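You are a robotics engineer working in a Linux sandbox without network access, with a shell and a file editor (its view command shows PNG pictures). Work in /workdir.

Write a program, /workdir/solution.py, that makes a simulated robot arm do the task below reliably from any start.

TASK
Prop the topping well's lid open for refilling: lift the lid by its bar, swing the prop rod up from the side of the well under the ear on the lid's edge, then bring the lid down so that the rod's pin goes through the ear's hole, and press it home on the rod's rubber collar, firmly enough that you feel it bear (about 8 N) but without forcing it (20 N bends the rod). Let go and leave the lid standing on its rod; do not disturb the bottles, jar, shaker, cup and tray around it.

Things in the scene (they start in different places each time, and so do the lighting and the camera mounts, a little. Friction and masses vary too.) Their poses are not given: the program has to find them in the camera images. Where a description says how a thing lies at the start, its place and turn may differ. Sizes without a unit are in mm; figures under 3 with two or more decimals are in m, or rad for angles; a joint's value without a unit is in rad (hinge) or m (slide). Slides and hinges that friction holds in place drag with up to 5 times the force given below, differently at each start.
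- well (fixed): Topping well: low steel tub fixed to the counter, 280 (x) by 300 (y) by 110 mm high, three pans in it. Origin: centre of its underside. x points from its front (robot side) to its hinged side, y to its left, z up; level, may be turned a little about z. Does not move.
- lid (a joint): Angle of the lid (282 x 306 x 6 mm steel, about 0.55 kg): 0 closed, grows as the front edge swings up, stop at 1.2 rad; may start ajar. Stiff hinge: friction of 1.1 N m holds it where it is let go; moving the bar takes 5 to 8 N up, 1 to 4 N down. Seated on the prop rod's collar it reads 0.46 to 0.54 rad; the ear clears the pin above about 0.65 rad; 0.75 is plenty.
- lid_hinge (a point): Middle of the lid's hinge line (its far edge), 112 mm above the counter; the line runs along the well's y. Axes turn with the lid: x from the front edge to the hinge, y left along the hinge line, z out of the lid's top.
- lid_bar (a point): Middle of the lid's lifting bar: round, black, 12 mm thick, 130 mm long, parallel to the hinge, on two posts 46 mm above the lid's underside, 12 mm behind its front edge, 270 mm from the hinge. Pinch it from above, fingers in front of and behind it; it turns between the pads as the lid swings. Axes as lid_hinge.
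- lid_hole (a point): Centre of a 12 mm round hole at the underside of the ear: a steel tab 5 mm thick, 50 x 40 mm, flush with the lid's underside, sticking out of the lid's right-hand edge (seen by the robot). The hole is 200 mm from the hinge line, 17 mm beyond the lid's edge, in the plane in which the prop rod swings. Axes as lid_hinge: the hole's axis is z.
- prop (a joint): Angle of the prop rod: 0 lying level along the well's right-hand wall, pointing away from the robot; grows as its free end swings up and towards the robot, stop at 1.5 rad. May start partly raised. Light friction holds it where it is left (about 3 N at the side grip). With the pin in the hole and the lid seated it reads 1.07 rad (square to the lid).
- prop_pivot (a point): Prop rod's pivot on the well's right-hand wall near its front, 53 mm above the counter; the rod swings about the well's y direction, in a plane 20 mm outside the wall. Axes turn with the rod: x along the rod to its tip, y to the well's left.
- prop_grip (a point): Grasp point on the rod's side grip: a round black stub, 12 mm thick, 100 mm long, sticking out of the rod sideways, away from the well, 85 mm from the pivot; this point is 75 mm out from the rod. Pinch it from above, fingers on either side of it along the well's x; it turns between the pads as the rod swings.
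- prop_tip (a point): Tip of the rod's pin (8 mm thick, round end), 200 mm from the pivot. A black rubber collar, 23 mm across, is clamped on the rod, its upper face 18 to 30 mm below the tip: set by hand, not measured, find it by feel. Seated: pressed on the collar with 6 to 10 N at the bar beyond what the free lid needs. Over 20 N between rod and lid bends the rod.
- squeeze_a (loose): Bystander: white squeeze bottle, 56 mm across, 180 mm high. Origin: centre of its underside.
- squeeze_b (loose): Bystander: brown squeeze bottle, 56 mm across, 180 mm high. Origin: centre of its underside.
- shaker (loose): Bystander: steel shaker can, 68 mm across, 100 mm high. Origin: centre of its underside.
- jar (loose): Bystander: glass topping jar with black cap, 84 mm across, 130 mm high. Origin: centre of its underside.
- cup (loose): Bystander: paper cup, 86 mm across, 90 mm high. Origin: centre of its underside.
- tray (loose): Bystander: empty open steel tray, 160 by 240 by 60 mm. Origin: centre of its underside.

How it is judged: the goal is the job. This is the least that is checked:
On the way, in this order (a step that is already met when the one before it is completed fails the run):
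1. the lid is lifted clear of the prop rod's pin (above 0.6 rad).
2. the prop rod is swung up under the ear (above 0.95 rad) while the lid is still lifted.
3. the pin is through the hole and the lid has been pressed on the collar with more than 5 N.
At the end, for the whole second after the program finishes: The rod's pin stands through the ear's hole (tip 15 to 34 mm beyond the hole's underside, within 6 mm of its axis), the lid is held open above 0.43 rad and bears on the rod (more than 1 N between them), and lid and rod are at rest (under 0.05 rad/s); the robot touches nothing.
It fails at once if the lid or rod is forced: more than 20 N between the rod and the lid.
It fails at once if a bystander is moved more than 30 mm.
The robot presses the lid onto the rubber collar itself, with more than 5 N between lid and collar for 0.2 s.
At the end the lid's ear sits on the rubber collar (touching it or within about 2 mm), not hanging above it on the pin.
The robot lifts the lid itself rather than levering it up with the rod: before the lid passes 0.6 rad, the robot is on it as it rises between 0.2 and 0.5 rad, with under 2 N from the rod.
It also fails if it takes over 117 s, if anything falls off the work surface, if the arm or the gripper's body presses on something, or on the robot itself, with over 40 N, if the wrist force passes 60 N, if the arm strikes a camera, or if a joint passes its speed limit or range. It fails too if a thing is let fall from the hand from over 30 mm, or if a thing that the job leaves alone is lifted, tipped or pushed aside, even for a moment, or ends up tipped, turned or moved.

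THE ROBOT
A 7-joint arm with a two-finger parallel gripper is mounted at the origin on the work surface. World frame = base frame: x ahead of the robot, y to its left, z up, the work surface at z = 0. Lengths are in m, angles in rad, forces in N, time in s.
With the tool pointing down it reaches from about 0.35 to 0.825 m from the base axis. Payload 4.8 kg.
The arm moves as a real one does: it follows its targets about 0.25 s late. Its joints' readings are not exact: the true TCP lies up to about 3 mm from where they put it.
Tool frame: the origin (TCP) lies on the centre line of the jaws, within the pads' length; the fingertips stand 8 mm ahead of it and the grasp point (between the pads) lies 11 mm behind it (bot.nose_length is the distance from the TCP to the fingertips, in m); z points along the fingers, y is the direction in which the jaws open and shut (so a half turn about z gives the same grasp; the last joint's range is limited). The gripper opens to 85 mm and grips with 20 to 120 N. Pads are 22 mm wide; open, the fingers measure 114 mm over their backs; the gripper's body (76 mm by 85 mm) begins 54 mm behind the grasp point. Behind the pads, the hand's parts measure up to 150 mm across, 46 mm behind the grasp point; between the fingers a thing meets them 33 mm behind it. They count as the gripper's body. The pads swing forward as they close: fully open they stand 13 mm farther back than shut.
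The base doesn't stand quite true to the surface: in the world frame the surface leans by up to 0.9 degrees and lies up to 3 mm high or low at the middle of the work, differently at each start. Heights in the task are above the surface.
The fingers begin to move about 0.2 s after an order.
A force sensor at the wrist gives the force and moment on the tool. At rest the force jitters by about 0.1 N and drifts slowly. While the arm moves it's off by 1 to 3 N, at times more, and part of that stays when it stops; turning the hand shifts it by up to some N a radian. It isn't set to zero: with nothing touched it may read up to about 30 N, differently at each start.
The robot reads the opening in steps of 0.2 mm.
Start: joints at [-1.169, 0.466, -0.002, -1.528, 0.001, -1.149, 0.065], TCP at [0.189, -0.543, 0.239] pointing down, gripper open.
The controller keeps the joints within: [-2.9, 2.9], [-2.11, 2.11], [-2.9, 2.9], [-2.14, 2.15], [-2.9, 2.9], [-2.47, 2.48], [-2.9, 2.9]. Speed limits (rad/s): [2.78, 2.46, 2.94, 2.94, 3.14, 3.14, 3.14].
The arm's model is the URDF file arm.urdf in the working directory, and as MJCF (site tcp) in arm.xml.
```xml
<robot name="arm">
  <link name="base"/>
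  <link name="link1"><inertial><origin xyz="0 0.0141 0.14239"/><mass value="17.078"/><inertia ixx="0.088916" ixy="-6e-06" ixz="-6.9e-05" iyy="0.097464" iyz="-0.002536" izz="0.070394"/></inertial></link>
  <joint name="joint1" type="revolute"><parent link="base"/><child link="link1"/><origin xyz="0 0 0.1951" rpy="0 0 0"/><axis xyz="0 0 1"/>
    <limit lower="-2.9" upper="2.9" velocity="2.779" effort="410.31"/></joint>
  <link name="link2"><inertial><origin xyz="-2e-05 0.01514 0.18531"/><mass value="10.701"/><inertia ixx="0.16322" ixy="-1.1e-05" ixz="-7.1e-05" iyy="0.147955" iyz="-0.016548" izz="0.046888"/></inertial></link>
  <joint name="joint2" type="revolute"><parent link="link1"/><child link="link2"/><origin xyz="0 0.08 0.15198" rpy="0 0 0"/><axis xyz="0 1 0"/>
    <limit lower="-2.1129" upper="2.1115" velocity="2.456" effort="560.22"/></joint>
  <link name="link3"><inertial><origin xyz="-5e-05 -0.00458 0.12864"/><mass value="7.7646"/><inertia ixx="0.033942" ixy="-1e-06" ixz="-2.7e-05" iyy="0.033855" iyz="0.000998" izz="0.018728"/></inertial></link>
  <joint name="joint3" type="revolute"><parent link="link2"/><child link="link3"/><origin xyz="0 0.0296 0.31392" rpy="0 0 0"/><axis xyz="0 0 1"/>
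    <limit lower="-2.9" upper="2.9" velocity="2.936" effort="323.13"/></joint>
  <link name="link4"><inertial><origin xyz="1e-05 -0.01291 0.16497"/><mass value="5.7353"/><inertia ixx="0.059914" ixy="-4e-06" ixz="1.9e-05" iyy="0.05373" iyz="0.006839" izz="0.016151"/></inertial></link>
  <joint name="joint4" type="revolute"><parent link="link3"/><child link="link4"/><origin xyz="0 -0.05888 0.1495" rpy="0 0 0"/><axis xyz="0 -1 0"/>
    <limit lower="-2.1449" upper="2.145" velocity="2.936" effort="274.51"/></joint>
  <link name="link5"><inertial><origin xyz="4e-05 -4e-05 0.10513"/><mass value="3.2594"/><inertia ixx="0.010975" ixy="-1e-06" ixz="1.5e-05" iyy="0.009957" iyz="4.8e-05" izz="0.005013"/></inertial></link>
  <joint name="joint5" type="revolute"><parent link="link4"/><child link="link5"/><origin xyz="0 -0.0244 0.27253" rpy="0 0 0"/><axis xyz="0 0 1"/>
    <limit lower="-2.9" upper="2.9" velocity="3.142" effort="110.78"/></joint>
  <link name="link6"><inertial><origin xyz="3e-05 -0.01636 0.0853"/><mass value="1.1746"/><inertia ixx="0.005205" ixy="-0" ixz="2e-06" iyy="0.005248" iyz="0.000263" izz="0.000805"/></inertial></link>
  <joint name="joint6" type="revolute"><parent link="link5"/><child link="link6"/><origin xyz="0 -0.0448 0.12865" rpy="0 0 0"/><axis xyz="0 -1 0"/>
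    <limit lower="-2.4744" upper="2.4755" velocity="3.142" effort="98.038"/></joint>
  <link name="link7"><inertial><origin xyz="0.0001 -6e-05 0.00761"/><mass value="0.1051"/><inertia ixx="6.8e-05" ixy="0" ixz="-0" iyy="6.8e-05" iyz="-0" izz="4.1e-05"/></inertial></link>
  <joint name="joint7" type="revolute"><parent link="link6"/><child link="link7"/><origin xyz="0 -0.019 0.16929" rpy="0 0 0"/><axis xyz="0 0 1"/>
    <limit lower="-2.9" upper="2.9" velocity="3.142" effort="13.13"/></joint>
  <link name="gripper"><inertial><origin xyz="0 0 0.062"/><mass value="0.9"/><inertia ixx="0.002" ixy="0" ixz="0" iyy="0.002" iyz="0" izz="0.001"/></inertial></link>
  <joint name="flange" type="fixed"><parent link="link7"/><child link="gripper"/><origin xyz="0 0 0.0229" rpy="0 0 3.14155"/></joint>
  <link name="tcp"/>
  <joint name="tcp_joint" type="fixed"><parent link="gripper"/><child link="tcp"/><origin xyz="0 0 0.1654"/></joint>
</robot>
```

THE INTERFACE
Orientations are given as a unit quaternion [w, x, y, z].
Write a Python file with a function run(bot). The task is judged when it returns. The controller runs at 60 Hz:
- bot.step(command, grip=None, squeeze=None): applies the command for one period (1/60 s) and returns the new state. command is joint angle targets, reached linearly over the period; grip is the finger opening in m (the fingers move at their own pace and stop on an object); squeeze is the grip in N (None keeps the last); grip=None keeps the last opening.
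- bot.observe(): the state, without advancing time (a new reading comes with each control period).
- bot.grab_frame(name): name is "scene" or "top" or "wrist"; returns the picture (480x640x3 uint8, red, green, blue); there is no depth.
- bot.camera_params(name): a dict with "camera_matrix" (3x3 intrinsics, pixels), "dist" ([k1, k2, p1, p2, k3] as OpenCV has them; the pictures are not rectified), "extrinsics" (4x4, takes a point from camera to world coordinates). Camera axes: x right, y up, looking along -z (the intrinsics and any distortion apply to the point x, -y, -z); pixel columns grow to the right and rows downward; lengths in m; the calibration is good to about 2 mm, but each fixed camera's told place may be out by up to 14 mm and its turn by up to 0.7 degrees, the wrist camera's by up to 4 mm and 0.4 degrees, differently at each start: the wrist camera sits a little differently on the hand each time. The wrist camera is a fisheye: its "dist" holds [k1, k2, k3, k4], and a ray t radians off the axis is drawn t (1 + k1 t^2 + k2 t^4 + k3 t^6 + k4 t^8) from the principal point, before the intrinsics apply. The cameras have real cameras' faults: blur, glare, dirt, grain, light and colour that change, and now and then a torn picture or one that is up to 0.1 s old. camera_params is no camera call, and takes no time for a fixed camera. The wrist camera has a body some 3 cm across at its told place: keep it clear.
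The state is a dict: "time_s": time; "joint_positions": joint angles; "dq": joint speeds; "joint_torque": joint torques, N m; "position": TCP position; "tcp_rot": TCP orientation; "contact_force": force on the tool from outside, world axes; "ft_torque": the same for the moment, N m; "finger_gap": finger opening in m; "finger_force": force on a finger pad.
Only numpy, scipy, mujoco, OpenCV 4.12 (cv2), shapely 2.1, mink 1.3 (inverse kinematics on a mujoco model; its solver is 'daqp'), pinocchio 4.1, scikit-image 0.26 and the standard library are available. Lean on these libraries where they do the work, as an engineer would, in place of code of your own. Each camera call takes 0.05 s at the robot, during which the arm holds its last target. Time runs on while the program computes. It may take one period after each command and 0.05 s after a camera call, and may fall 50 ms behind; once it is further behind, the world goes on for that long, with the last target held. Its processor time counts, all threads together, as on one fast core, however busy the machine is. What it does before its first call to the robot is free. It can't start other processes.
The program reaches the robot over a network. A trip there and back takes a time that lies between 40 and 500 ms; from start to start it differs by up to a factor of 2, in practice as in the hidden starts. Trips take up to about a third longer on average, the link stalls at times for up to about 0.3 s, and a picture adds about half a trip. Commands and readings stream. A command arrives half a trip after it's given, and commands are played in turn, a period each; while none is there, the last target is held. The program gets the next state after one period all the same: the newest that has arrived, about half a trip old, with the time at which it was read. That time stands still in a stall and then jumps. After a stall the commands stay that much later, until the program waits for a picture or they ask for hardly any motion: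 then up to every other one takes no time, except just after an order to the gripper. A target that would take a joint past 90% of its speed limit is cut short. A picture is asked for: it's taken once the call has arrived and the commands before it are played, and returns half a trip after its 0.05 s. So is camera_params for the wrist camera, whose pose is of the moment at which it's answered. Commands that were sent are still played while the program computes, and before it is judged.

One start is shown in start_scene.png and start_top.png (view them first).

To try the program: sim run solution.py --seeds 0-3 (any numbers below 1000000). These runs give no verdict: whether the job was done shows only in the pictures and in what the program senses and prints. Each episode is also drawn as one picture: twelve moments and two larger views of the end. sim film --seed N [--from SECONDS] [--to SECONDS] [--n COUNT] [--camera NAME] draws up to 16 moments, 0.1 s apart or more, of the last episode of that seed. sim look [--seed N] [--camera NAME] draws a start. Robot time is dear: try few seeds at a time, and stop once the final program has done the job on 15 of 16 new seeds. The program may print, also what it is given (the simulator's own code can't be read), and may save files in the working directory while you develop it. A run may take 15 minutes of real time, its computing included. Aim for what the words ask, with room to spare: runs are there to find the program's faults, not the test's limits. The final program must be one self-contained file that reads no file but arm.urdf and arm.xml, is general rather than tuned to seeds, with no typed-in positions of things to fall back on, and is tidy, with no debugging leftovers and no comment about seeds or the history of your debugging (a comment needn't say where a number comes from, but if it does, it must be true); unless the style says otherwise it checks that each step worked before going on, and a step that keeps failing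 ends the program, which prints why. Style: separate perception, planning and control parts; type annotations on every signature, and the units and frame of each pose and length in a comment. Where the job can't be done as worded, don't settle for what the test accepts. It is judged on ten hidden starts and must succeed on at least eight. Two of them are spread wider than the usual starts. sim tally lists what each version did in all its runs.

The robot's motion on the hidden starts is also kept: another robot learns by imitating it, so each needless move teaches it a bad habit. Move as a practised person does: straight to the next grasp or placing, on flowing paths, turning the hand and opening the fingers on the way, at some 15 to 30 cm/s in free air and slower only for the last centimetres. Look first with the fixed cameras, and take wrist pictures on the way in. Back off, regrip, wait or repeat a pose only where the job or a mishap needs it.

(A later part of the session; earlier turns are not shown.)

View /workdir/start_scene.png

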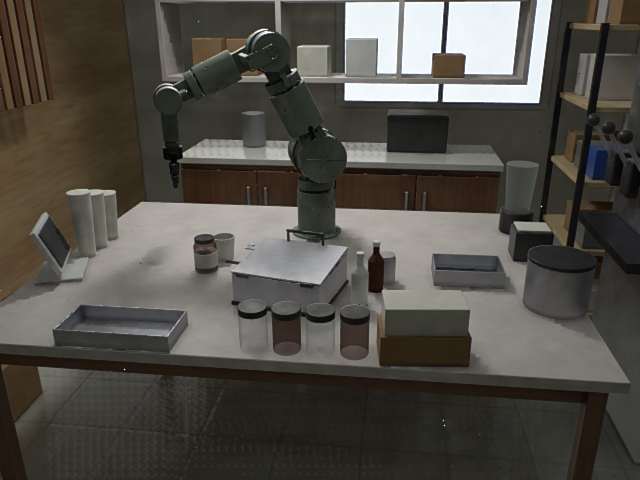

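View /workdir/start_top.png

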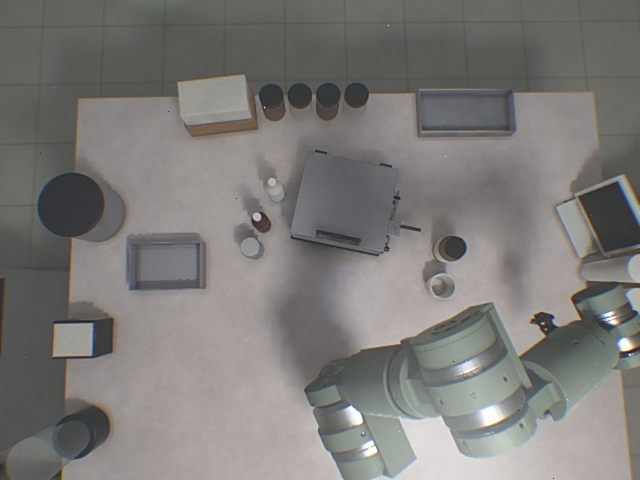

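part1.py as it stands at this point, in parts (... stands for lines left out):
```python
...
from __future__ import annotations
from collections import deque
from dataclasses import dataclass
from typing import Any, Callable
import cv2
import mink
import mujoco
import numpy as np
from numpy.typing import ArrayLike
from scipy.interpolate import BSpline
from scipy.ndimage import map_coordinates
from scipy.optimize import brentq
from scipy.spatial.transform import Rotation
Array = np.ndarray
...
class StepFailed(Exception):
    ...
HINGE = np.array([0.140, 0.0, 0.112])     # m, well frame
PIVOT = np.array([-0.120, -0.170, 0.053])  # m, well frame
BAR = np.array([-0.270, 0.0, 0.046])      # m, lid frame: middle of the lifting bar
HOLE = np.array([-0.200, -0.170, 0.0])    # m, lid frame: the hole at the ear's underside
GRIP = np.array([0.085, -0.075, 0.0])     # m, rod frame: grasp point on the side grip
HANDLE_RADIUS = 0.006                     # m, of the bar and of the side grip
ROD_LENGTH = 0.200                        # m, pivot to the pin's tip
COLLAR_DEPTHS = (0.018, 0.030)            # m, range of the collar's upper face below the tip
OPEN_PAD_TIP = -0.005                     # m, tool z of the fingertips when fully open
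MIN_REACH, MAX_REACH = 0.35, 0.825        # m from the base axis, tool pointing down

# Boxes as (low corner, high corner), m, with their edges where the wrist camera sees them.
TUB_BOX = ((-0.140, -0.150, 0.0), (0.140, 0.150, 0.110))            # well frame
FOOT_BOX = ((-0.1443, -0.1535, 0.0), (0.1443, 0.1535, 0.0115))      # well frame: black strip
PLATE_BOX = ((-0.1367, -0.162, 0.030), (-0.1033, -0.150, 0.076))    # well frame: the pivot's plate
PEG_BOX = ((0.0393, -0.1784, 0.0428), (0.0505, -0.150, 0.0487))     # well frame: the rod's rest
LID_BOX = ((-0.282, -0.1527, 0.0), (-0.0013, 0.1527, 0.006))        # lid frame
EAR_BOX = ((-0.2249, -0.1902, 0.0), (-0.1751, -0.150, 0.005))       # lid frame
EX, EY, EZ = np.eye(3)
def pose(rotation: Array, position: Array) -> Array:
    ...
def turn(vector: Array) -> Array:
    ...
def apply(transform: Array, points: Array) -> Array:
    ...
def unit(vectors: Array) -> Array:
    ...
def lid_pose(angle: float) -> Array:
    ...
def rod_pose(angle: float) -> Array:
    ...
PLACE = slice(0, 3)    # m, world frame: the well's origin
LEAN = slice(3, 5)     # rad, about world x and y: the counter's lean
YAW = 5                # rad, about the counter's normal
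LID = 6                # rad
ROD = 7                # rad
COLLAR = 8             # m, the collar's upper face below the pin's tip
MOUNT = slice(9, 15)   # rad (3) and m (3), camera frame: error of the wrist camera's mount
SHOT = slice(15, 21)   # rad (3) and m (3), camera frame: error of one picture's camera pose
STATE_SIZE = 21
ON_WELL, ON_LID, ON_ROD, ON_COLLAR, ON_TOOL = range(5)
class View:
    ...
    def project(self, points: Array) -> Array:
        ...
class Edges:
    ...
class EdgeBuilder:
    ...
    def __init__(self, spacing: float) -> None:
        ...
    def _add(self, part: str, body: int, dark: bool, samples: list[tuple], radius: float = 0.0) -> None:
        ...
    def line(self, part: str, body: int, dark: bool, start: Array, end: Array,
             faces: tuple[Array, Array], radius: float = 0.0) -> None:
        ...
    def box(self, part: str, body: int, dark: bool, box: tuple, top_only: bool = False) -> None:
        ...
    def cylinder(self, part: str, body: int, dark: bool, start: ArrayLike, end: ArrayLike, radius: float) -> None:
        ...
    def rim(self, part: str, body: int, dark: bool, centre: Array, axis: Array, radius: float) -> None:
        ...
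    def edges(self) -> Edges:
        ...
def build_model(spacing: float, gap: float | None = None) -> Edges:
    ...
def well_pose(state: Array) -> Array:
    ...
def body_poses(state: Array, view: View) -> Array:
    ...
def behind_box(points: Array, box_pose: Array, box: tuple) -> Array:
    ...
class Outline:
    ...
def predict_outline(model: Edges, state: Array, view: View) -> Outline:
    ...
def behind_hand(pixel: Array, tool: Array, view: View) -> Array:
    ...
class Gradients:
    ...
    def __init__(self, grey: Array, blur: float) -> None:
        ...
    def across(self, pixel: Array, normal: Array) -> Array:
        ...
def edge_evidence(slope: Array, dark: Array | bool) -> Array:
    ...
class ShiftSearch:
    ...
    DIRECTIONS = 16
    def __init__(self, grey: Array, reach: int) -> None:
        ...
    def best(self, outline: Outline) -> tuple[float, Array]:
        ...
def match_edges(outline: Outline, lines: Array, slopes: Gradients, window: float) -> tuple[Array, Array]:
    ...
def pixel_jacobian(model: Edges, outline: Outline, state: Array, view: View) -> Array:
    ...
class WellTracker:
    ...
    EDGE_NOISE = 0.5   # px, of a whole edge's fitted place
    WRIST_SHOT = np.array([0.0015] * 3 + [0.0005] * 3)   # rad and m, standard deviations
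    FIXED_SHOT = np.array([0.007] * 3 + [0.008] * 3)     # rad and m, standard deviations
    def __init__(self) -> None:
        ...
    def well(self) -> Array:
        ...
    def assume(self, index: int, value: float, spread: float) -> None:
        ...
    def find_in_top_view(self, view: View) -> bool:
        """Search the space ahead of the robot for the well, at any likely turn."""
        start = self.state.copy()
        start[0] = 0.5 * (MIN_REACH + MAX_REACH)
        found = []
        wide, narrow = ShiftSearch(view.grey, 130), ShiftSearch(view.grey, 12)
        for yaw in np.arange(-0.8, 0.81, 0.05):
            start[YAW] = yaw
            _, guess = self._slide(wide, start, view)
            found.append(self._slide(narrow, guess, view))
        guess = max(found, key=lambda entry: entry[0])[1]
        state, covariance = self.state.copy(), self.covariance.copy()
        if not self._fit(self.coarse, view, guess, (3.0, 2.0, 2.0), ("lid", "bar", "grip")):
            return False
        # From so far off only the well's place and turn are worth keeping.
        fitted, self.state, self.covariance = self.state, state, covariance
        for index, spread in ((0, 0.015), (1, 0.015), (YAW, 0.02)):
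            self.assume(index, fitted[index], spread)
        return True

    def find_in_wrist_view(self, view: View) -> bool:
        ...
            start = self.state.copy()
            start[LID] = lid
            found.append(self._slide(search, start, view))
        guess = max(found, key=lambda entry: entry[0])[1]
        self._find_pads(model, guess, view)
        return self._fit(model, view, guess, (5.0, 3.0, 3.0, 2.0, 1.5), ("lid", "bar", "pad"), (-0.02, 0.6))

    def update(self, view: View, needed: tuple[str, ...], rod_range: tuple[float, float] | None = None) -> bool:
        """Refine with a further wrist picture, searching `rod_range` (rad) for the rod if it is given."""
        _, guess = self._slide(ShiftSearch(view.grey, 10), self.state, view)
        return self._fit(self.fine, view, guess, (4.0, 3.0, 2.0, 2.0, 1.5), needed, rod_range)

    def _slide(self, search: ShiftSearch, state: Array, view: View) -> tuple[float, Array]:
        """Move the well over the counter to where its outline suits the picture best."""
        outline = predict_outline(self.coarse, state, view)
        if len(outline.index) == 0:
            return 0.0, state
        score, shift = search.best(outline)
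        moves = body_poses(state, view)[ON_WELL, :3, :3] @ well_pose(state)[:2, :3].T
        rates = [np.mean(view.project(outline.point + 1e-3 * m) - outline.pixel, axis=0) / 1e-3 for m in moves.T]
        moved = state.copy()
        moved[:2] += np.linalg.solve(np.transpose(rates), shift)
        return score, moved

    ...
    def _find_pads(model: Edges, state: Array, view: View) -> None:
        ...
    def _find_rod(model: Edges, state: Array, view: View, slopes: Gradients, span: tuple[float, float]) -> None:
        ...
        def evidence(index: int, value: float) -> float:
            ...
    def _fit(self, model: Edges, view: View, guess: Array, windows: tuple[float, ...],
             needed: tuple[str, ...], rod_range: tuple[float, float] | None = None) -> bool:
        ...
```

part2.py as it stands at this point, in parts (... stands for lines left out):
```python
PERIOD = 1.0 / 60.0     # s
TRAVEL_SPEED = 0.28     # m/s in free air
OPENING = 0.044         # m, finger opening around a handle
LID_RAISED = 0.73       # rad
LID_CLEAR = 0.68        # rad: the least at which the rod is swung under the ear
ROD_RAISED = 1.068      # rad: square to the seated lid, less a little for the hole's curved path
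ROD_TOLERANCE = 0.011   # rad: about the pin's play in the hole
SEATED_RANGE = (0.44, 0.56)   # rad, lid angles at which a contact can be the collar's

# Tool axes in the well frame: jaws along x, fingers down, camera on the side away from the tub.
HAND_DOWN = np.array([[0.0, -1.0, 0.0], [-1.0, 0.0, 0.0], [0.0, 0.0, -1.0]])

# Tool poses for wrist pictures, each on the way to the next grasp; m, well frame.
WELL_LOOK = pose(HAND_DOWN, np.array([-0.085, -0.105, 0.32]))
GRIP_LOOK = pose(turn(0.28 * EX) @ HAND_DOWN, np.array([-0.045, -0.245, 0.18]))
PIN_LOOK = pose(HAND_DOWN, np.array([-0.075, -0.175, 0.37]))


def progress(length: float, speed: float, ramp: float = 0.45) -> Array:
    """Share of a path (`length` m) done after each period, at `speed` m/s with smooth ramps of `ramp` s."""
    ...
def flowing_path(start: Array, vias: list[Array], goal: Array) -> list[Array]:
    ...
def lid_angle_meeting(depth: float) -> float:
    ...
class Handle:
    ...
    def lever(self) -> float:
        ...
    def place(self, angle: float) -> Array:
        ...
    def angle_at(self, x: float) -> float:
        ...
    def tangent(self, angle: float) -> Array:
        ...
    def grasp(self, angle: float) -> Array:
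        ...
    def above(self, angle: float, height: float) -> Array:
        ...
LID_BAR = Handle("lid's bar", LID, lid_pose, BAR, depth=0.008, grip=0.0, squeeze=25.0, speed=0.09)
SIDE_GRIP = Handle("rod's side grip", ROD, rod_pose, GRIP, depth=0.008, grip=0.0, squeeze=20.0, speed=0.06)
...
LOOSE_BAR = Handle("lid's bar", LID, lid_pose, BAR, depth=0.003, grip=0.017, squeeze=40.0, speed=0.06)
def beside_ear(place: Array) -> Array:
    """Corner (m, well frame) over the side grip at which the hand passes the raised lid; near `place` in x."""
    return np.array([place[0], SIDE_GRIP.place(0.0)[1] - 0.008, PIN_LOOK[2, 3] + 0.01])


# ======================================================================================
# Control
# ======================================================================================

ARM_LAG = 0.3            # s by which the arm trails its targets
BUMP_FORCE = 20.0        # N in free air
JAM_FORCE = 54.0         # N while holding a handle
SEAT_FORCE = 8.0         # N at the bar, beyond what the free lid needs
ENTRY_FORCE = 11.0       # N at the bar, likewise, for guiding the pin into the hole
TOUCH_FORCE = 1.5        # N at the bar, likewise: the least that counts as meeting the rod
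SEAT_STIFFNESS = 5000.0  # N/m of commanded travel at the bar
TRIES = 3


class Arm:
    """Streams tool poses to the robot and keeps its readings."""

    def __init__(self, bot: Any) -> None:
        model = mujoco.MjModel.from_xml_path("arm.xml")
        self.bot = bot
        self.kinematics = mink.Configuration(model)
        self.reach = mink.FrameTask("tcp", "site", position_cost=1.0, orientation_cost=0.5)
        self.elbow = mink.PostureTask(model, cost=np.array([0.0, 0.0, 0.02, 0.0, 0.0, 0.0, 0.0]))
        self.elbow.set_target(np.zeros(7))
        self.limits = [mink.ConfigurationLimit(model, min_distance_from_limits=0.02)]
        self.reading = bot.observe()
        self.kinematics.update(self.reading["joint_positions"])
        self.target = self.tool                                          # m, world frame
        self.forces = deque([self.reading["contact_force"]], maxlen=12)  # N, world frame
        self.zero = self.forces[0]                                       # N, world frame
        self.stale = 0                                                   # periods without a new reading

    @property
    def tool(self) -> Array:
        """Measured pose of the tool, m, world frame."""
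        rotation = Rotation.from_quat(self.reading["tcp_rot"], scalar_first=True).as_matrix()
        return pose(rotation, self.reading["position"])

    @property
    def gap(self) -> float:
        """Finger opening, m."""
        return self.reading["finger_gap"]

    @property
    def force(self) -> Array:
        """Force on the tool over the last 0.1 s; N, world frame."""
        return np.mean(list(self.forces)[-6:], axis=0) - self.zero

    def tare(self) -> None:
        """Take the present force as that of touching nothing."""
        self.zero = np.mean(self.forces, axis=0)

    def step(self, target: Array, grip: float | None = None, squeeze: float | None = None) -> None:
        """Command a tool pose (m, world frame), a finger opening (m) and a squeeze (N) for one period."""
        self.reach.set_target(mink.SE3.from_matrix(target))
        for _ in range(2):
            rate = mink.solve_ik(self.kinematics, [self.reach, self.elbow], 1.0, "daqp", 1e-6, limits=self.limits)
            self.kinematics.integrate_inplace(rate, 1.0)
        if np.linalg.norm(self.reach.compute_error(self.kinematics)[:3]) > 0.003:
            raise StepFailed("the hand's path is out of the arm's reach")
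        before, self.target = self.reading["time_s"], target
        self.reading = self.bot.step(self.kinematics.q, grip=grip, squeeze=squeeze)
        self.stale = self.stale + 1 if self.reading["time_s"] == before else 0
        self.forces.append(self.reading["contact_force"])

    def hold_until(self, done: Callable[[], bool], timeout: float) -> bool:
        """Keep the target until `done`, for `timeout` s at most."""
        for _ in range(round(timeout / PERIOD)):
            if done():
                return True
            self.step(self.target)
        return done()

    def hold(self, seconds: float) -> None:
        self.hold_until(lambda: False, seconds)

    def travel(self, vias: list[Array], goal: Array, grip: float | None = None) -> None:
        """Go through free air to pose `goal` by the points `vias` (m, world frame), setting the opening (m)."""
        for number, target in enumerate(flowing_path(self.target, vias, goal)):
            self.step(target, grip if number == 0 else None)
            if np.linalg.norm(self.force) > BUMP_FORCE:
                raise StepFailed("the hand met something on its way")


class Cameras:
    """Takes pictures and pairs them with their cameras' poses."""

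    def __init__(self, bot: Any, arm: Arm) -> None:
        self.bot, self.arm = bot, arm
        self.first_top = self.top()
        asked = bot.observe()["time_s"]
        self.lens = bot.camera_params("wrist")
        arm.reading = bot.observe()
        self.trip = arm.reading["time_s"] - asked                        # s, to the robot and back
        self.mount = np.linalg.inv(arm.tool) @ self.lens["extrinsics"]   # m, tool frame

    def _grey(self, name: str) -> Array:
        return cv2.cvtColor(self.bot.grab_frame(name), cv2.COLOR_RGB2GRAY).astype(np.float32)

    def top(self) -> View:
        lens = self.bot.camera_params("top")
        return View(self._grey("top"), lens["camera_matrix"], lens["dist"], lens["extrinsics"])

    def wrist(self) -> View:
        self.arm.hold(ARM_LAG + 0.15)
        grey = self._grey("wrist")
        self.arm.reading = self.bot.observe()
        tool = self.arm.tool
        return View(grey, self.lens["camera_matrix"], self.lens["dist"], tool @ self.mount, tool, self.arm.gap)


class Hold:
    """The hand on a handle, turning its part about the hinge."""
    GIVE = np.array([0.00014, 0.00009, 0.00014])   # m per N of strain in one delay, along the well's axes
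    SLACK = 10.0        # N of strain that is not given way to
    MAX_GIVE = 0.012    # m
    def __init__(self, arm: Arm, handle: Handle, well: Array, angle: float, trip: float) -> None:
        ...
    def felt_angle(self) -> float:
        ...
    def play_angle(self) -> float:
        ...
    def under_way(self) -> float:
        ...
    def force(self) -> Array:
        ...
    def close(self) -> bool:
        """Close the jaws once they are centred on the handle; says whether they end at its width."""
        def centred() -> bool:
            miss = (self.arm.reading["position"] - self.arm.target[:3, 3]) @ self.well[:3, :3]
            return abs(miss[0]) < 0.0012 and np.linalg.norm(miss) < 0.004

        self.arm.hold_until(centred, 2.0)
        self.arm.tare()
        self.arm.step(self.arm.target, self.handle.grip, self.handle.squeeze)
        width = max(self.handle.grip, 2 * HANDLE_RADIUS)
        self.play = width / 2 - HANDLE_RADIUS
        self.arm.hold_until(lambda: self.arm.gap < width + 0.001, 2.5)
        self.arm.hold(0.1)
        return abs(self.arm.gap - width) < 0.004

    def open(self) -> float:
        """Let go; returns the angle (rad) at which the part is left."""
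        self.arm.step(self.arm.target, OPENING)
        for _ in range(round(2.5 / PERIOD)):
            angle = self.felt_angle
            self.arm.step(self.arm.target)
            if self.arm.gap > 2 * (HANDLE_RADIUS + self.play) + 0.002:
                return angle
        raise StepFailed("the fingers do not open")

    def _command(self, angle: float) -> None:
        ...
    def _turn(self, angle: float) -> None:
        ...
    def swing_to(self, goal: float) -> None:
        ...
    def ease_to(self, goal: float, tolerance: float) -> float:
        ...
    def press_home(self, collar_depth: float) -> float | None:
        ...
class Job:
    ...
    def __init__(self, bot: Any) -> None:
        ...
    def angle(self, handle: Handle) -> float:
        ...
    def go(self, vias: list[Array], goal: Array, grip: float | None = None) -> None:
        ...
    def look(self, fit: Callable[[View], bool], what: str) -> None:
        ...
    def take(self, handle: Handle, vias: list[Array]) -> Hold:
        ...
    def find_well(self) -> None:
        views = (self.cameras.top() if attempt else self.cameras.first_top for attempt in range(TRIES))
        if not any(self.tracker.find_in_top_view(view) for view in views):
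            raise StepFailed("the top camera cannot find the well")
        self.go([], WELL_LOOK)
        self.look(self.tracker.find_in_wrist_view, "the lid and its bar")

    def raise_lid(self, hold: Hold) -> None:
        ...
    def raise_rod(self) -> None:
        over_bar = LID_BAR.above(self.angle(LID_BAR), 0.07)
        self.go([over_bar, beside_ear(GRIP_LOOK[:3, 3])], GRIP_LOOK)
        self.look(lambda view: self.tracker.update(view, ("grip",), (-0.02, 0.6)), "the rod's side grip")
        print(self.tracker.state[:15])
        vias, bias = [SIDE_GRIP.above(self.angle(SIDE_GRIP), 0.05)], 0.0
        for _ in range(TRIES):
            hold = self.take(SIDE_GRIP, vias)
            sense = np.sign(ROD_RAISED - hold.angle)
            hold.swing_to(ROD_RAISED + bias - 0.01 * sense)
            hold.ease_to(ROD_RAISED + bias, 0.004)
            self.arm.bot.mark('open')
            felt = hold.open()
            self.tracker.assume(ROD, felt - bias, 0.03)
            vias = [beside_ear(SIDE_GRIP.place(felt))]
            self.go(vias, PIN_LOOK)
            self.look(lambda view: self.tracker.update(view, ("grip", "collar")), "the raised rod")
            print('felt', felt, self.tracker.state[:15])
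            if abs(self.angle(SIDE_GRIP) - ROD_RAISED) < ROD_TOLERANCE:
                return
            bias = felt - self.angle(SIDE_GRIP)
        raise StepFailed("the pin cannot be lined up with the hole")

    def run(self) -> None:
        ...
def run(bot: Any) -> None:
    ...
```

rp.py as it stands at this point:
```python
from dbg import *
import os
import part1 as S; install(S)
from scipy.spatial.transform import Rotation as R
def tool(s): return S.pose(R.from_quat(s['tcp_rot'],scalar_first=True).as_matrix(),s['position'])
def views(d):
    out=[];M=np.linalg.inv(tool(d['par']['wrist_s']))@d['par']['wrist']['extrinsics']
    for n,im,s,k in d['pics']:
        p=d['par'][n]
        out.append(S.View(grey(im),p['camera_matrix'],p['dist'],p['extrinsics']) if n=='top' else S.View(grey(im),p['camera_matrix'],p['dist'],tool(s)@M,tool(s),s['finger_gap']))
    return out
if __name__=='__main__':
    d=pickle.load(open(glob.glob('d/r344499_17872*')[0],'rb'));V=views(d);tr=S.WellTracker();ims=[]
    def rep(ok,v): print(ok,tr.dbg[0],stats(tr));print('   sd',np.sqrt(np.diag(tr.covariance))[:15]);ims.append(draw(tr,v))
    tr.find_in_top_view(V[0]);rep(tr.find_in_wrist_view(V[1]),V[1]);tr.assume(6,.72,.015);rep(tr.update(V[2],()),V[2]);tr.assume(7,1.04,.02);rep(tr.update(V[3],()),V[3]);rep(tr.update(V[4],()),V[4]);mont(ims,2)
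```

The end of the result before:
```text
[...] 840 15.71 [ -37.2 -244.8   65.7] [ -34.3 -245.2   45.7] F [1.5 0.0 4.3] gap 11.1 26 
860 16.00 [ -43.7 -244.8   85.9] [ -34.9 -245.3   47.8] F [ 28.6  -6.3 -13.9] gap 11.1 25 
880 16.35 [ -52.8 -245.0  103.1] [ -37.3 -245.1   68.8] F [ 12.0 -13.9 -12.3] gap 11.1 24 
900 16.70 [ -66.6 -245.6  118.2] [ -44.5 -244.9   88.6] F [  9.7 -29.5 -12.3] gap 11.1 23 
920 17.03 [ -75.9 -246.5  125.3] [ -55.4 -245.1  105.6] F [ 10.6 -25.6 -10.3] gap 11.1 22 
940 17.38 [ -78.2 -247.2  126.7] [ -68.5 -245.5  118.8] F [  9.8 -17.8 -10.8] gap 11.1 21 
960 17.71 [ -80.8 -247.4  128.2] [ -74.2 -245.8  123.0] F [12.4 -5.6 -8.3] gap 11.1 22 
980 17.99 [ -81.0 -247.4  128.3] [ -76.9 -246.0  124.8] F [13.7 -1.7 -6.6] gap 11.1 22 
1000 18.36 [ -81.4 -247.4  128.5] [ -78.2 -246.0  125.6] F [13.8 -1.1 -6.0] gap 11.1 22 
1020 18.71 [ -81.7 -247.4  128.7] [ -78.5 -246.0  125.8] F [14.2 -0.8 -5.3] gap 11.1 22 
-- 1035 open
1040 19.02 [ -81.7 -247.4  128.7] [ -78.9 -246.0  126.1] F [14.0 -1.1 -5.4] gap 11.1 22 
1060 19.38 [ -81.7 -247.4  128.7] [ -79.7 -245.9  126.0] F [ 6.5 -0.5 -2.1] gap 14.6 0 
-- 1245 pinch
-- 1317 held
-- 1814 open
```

```bash
cd /workdir; cat > t10.py <<'E'
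from rp import *
ims=[]
for tag in sys.argv[2:]:
    d=pickle.load(open(sorted(glob.glob(f'd/r*{tag}*'),key=os.path.getmtime)[-1],'rb'));V=views(d);tr=S.WellTracker()
    tr.find_in_top_view(V[0]);print(tag,tr.state[:6])
    for k in range(1,len(V)):
        if k==1: ok=tr.find_in_wrist_view(V[1])
        elif k==2: tr.assume(6,d['fits'][2][0][0][6],.008);ok=tr.update(V[2],('grip',),(-.02,.6))
        else: tr.assume(7,d['fits'][k][0][0][7],.03);ok=tr.update(V[k],('grip','collar'))
        print(' ',ok,tr.dbg[0][:15],stats(tr))
        if str(k) in sys.argv[1]: ims.append(draw(tr,V[k])[:800,:1000])
mont(ims,2)
E
python t10.py 1 334565 340008 343226 342084
```

View /workdir/m.png

```text
334565 [0.5681 0.0124 0.     0.     0.     0.0435]
  True [ 0.5695  0.0221 -0.0018 -0.0019  0.0009  0.0383 -0.0322  0.1199  0.0246  0.0002  0.0001  0.0011 -0.0002 -0.0006  0.002 ] bar:26/26 boss:6/6 collar:17/22 ear:26/26 foot:15/20 grip:40/40 hinge:8/9 hole:20/20 lid:31/46 pad:20/20 peg:13/20 pin:5/6 plate:3/11 rod:20/30
340008 [ 0.5756 -0.0501  0.      0.      0.     -0.208 ]
  True [ 0.5646 -0.0518 -0.004   0.005   0.0048 -0.2066  0.0003  0.0073  0.0274 -0.0011 -0.0025 -0.002   0.0002 -0.0029 -0.0011] bar:32/32 boss:6/6 collar:17/24 ear:26/26 foot:16/20 grip:38/38 hinge:8/9 hole:20/20 lid:43/49 pad:20/20 peg:11/20 pin:3/6 plate:3/11 rod:20/26
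  True [ 0.5657 -0.0513 -0.004   0.0057  0.0015 -0.206   0.7307  0.0213  0.0282 -0.0001 -0.0033 -0.0028  0.0001 -0.0031 -0.0011] boss:2/3 collar:5/12 foot:27/29 grip:44/46 peg:3/11 pin:3/3 plate:4/11 rod:34/37
  True [ 0.5655 -0.0513 -0.0038  0.0059  0.0025 -0.2054  0.7387  1.0682  0.0282 -0.     -0.003  -0.0026  0.0002 -0.0031 -0.0011] boss:5/6 collar:23/24 ear:19/25 foot:7/27 grip:44/44 hinge:0/7 hole:6/20 lid:22/27 peg:20/20 pin:4/6 plate:5/18 rod:35/48
343226 [ 0.5795  0.1615  0.      0.      0.     -0.2174]
  True [ 0.5836  0.155   0.     -0.0038  0.0075 -0.211   0.031   0.0743  0.0253  0.0019 -0.0015  0.0009 -0.0003  0.0008 -0.0024] bar:26/26 boss:6/6 collar:19/24 ear:24/26 foot:14/21 grip:38/38 hinge:8/9 hole:19/20 lid:32/47 pad:16/20 peg:13/20 pin:6/6 plate:5/11 rod:26/28
  True [ 0.5829  0.1546  0.0001 -0.0039  0.0094 -0.2113  0.7237  0.0743  0.0252  0.001  -0.0019  0.002  -0.0004  0.001  -0.0024] boss:1/1 collar:4/5 foot:27/28 grip:44/46 peg:2/9 plate:3/9 rod:12/26
  True [ 0.5827  0.1547  0.0003 -0.0036  0.0125 -0.211   0.7326  1.0677  0.0251  0.0005 -0.001   0.0023 -0.0003  0.0011 -0.0025] boss:5/6 collar:21/24 ear:25/25 foot:21/27 grip:40/44 hinge:0/5 hole:9/20 lid:22/25 peg:17/20 pin:5/6 plate:10/18 rod:34/48
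342084 [ 0.5579  0.047   0.      0.      0.     -0.115 ]
  True [ 0.5576  0.0505 -0.0043  0.0043  0.0027 -0.1137  0.0886  0.0034  0.0224  0.0008 -0.0016 -0.0005  0.0007  0.0027 -0.0008] bar:20/20 boss:6/6 collar:17/24 ear:26/26 foot:13/19 grip:38/38 hinge:8/9 hole:17/20 lid:34/45 pad:19/20 peg:8/20 pin:6/6 plate:14/18 rod:26/26
  True [ 0.558   0.0508 -0.0041  0.0044  0.0021 -0.1122  0.7212 -0.0041  0.022   0.0013 -0.0029 -0.0008  0.0005  0.0026 -0.0007] collar:6/10 foot:27/28 grip:45/46 peg:1/7 pin:3/3 plate:4/7 rod:16/26
  True [ 0.5578  0.0509 -0.0034  0.0077  0.0028 -0.1115  0.7274  1.0694  0.0223  0.0018 -0.002  -0.0008  0.0006  0.0025 -0.0008] boss:5/6 collar:22/24 ear:23/25 foot:7/27 grip:44/44 hinge:0/5 hole:9/20 lid:21/26 peg:16/17 pin:5/6 plate:8/18 rod:34/48
```

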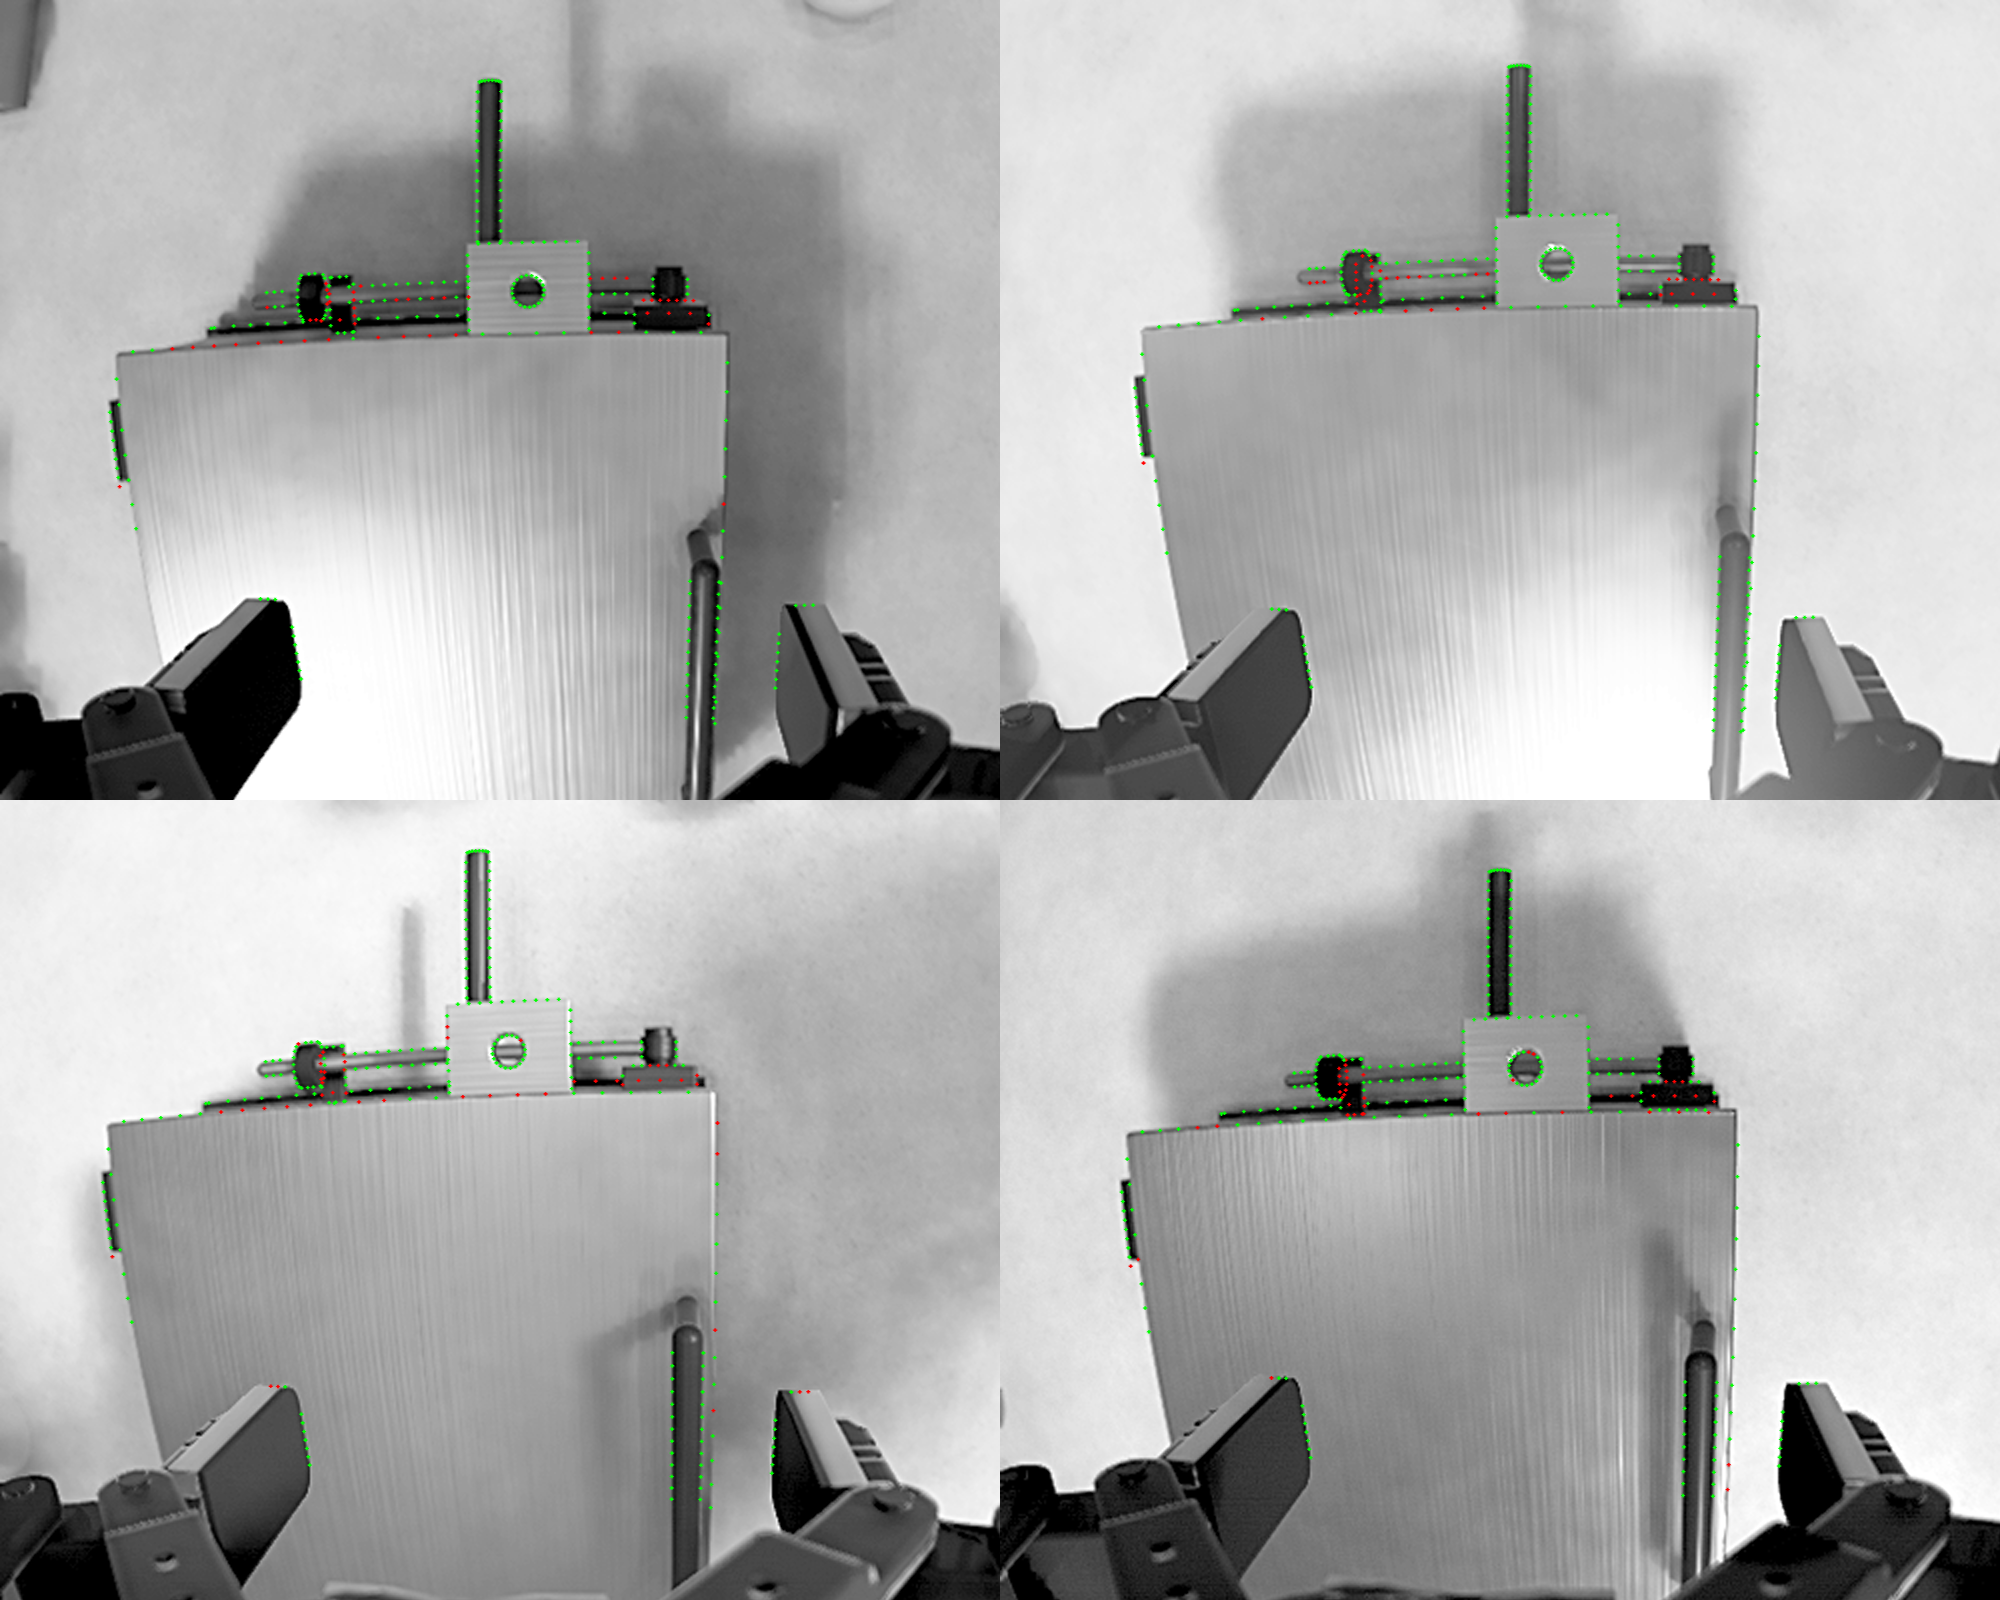

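```bash
cd /workdir; python - <<'E'
s=open('part1.py').read()
a=s.index('        state, covariance = self.state.copy(), self.covariance.copy()\n');b=s.index('    def update(self')
s=s[:a]+'''        return self._adopt(view, guess, ("lid", "bar", "grip"), {0: 0.015, 1: 0.015, YAW: 0.02})

    def find_lid_in_side_view(self, view: View) -> bool:
        """Measure how far the lid is ajar, which hardly shows from above."""
        return self._adopt(view, self._search_lid(view, 24, 0.02), ("lid", "bar"), {LID: 0.008})

    def find_in_wrist_view(self, view: View) -> bool:
        """First close look: search about the fixed cameras' estimate, then fit with the open fingertips."""
        model, guess = build_model(0.005, view.gap), self._search_lid(view, 56, 0.04)
        self._find_pads(model, guess, view)
        if not self._fit(model, view, guess, (5.0, 3.0, 3.0, 2.0, 1.5), ("lid", "bar", "pad"), ROD_START_RANGE):
            return False
        if self.state[LID] < 0.0:   # the lid cannot be more than shut
            self.state -= self.covariance[LID] / self.covariance[LID, LID] * self.state[LID]
        return True

'''+s[b:]
s=s.replace('''    def _slide(self, search''','''    def _adopt(self, view: View, guess: Array, needed: tuple[str, ...], spreads: dict[int, float]) -> bool:
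        """Fit a distant view but keep only the quantities in `spreads`, with those standard deviations."""
        state, covariance = self.state.copy(), self.covariance.copy()
        if not self._fit(self.coarse, view, guess, (3.0, 2.0, 2.0), needed):
            return False
        fitted, self.state, self.covariance = self.state, state, covariance
        for index, spread in spreads.items():
            self.assume(index, fitted[index], spread)
        return True

    def _search_lid(self, view: View, reach: int, step: float) -> Array:
        """Best state over shifts of up to `reach` px and the lid's likely angles, `step` rad apart."""
        search, found = ShiftSearch(view.grey, reach), []
        doubt = 4.0 * np.sqrt(self.covariance[LID, LID])
        for lid in np.arange(max(0.0, self.state[LID] - doubt), self.state[LID] + doubt, step):
            start = self.state.copy()
            start[LID] = lid
            found.append(self._slide(search, start, view))
        return max(found, key=lambda entry: entry[0])[1]

    def _slide(self, search''')
s=s.replace("OPEN_PAD_TIP =","ROD_START_RANGE = (-0.02, 0.6)            # rad, room for the rod under the shut lid's ear\nOPEN_PAD_TIP =")
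open('part1.py','w').write(s)

s=open('part2.py').read()
s=s.replace("[-0.085, -0.105, 0.32]","[-0.095, -0.130, 0.34]")
s=s.replace('''class Arm:
    """Streams tool poses to the robot and keeps its readings."""
''','''class FrictionLead:
    """Offsets of the joint targets that overcome the joints' friction while the hand holds something.

    Under load the servos stop integrating, so a joint that reverses falls behind and strains the grasp.
    """
    FRICTION = np.array([20.6, 30.0, 13.2, 22.2, 7.5, 5.7, 0.7])                  # N m, from logged torques
    STIFFNESS = np.array([5800.0, 8400.0, 4400.0, 3600.0, 1550.0, 1300.0, 400.0])  # N m/rad, likewise

    def __init__(self, resting: Array) -> None:
        """`resting` is what the servos exert beyond gravity (N m) just before the grasp."""
        self.resting = np.clip(resting, -self.FRICTION, self.FRICTION)
        self.wanted = self.resting

    def offsets(self, motion: Array) -> Array:
        """Offsets (rad) after the joints' planned `motion` (rad) of one period."""
        self.wanted = np.clip(self.wanted + 8.0 * self.STIFFNESS * motion, -self.FRICTION, self.FRICTION)
        return (self.wanted - self.resting) / self.STIFFNESS


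class Arm:
    """Streams tool poses to the robot and keeps its readings."""
''')
s=s.replace('''        self.stale = 0     ''','''        self.lead: FrictionLead | None = None
        self.stale = 0     ''')
s=s.replace('''        self.reach.set_target(mink.SE3.from_matrix(target))
''','''        joints_before = self.kinematics.q
        self.reach.set_target(mink.SE3.from_matrix(target))
''').replace('''        before, self.target = self.reading["time_s"], target
        self.reading = self.bot.step(self.kinematics.q, grip=grip, squeeze=squeeze)
        self.stale = self.stale + 1 if self.reading["time_s"] == before else 0
''','''        joints = self.kinematics.q
        if self.lead is not None:
            joints = joints + self.lead.offsets(joints - joints_before)
        read_at, self.target = self.reading["time_s"], target
        self.reading = self.bot.step(joints, grip=grip, squeeze=squeeze)
        self.stale = self.stale + 1 if self.reading["time_s"] == read_at else 0
''')
s=s.replace('''    def step(self, target: Array, grip''','''    def brace(self) -> None:
        """From now on, lead the joints against their friction."""
        model = self.kinematics.model
        data = mujoco.MjData(model)
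        data.qpos[:] = self.reading["joint_positions"]
        mujoco.mj_forward(model, data)
        self.lead = FrictionLead(self.reading["joint_torque"] - data.qfrc_bias)

    def relax(self) -> None:
        self.lead = None

    def step(self, target: Array, grip''')
s=s.replace('''            if np.linalg.norm(self.force) > BUMP_FORCE:''','''            if number >= self.forces.maxlen and np.linalg.norm(self.force) > BUMP_FORCE:''')
s=s.replace('''        self.arm.hold(0.1)
        return abs''','''        self.arm.hold(0.1)
        self.arm.brace()
        return abs''')
s=s.replace('''        self.arm.step(self.arm.target, OPENING)
        for''','''        self.arm.relax()
        self.arm.step(self.arm.target, OPENING)
        for''')
s=s.replace("GIVE = np.array([0.00014, 0.00009, 0.00014])   # m per N of strain in one delay, along the well's axes","GIVE = 0.00005      # m per N of strain in one delay").replace("SLACK = 10.0 ","SLACK = 8.0  ")
s=s.replace('''        self.first_top = self.top()
''','''        self.first = {name: self._take_fixed(name) for name in ("top", "scene")}
''')
s=s.replace('''    def top(self) -> View:
        lens = self.bot.camera_params("top")
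        return View(self._grey("top"), lens["camera_matrix"], lens["dist"], lens["extrinsics"])
''','''    def _take_fixed(self, name: str) -> View:
        lens = self.bot.camera_params(name)
        return View(self._grey(name), lens["camera_matrix"], lens["dist"], lens["extrinsics"])

    def fixed(self, name: str) -> View:
        """A picture from a fixed camera that has not been handed out before."""
        return self.first.pop(name, None) or self._take_fixed(name)
''')
s=s.replace('''        views = (self.cameras.top() if attempt else self.cameras.first_top for attempt in range(TRIES))
        if not any(self.tracker.find_in_top_view(view) for view in views):
            raise StepFailed("the top camera cannot find the well")
''','''        if not any(self.tracker.find_in_top_view(self.cameras.fixed("top")) for _ in range(TRIES)):
            raise StepFailed("the top camera cannot find the well")
        # Should this fail, the wrist camera finds the lid's angle alone, if less exactly.
        print(self.tracker.find_lid_in_side_view(self.cameras.fixed("scene")), self.tracker.state[LID])
''').replace('(-0.02, 0.6)), "the rod','ROD_START_RANGE), "the rod')
open('part2.py','w').write(s)
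E
sed -i "s/if n=='top' else/if n!='wrist' else/" rp.py
cat > t11.py <<'E'
from rp import *
ims=[]
for f in sorted(glob.glob('d/p*.pkl')):
    d=pickle.load(open(f,'rb'));tr=S.WellTracker()
    v=lambda n:S.View(grey(d[n]),d[n+'_p']['camera_matrix'],d[n+'_p']['dist'],d[n+'_p']['extrinsics'])
    tr.find_in_top_view(v('top'));t=time.process_time();print(tr.find_lid_in_side_view(v('scene')),time.process_time()-t,tr.dbg[0],stats(tr));ims.append(draw(tr,v('scene'),5)[900:1750,1000:2100])
mont(ims,2)
E
python t11.py
```

View /workdir/m.png

```text
True 0.054213539999999893 [ 0.5526  0.2036 -0.0007 -0.0014  0.0092  0.2235  0.0221  0.2501  0.0237  0.      0.      0.      0.      0.      0.     -0.0023  0.0059 -0.0011 -0.0039 -0.006   0.0016] bar:18/18 boss:2/4 collar:18/20 ear:8/10 foot:14/22 grip:20/20 hinge:12/12 hole:8/20 lid:32/36 peg:12/12 plate:8/14
True 0.04491544000000003 [ 0.5678 -0.0102  0.0004  0.0102 -0.0021 -0.254   0.0875  0.2138  0.024   0.      0.      0.      0.      0.      0.      0.0048 -0.0033  0.0065 -0.      0.0045 -0.0031] bar:16/18 ear:10/10 foot:14/22 grip:17/17 hinge:12/12 hole:4/20 lid:33/36
```

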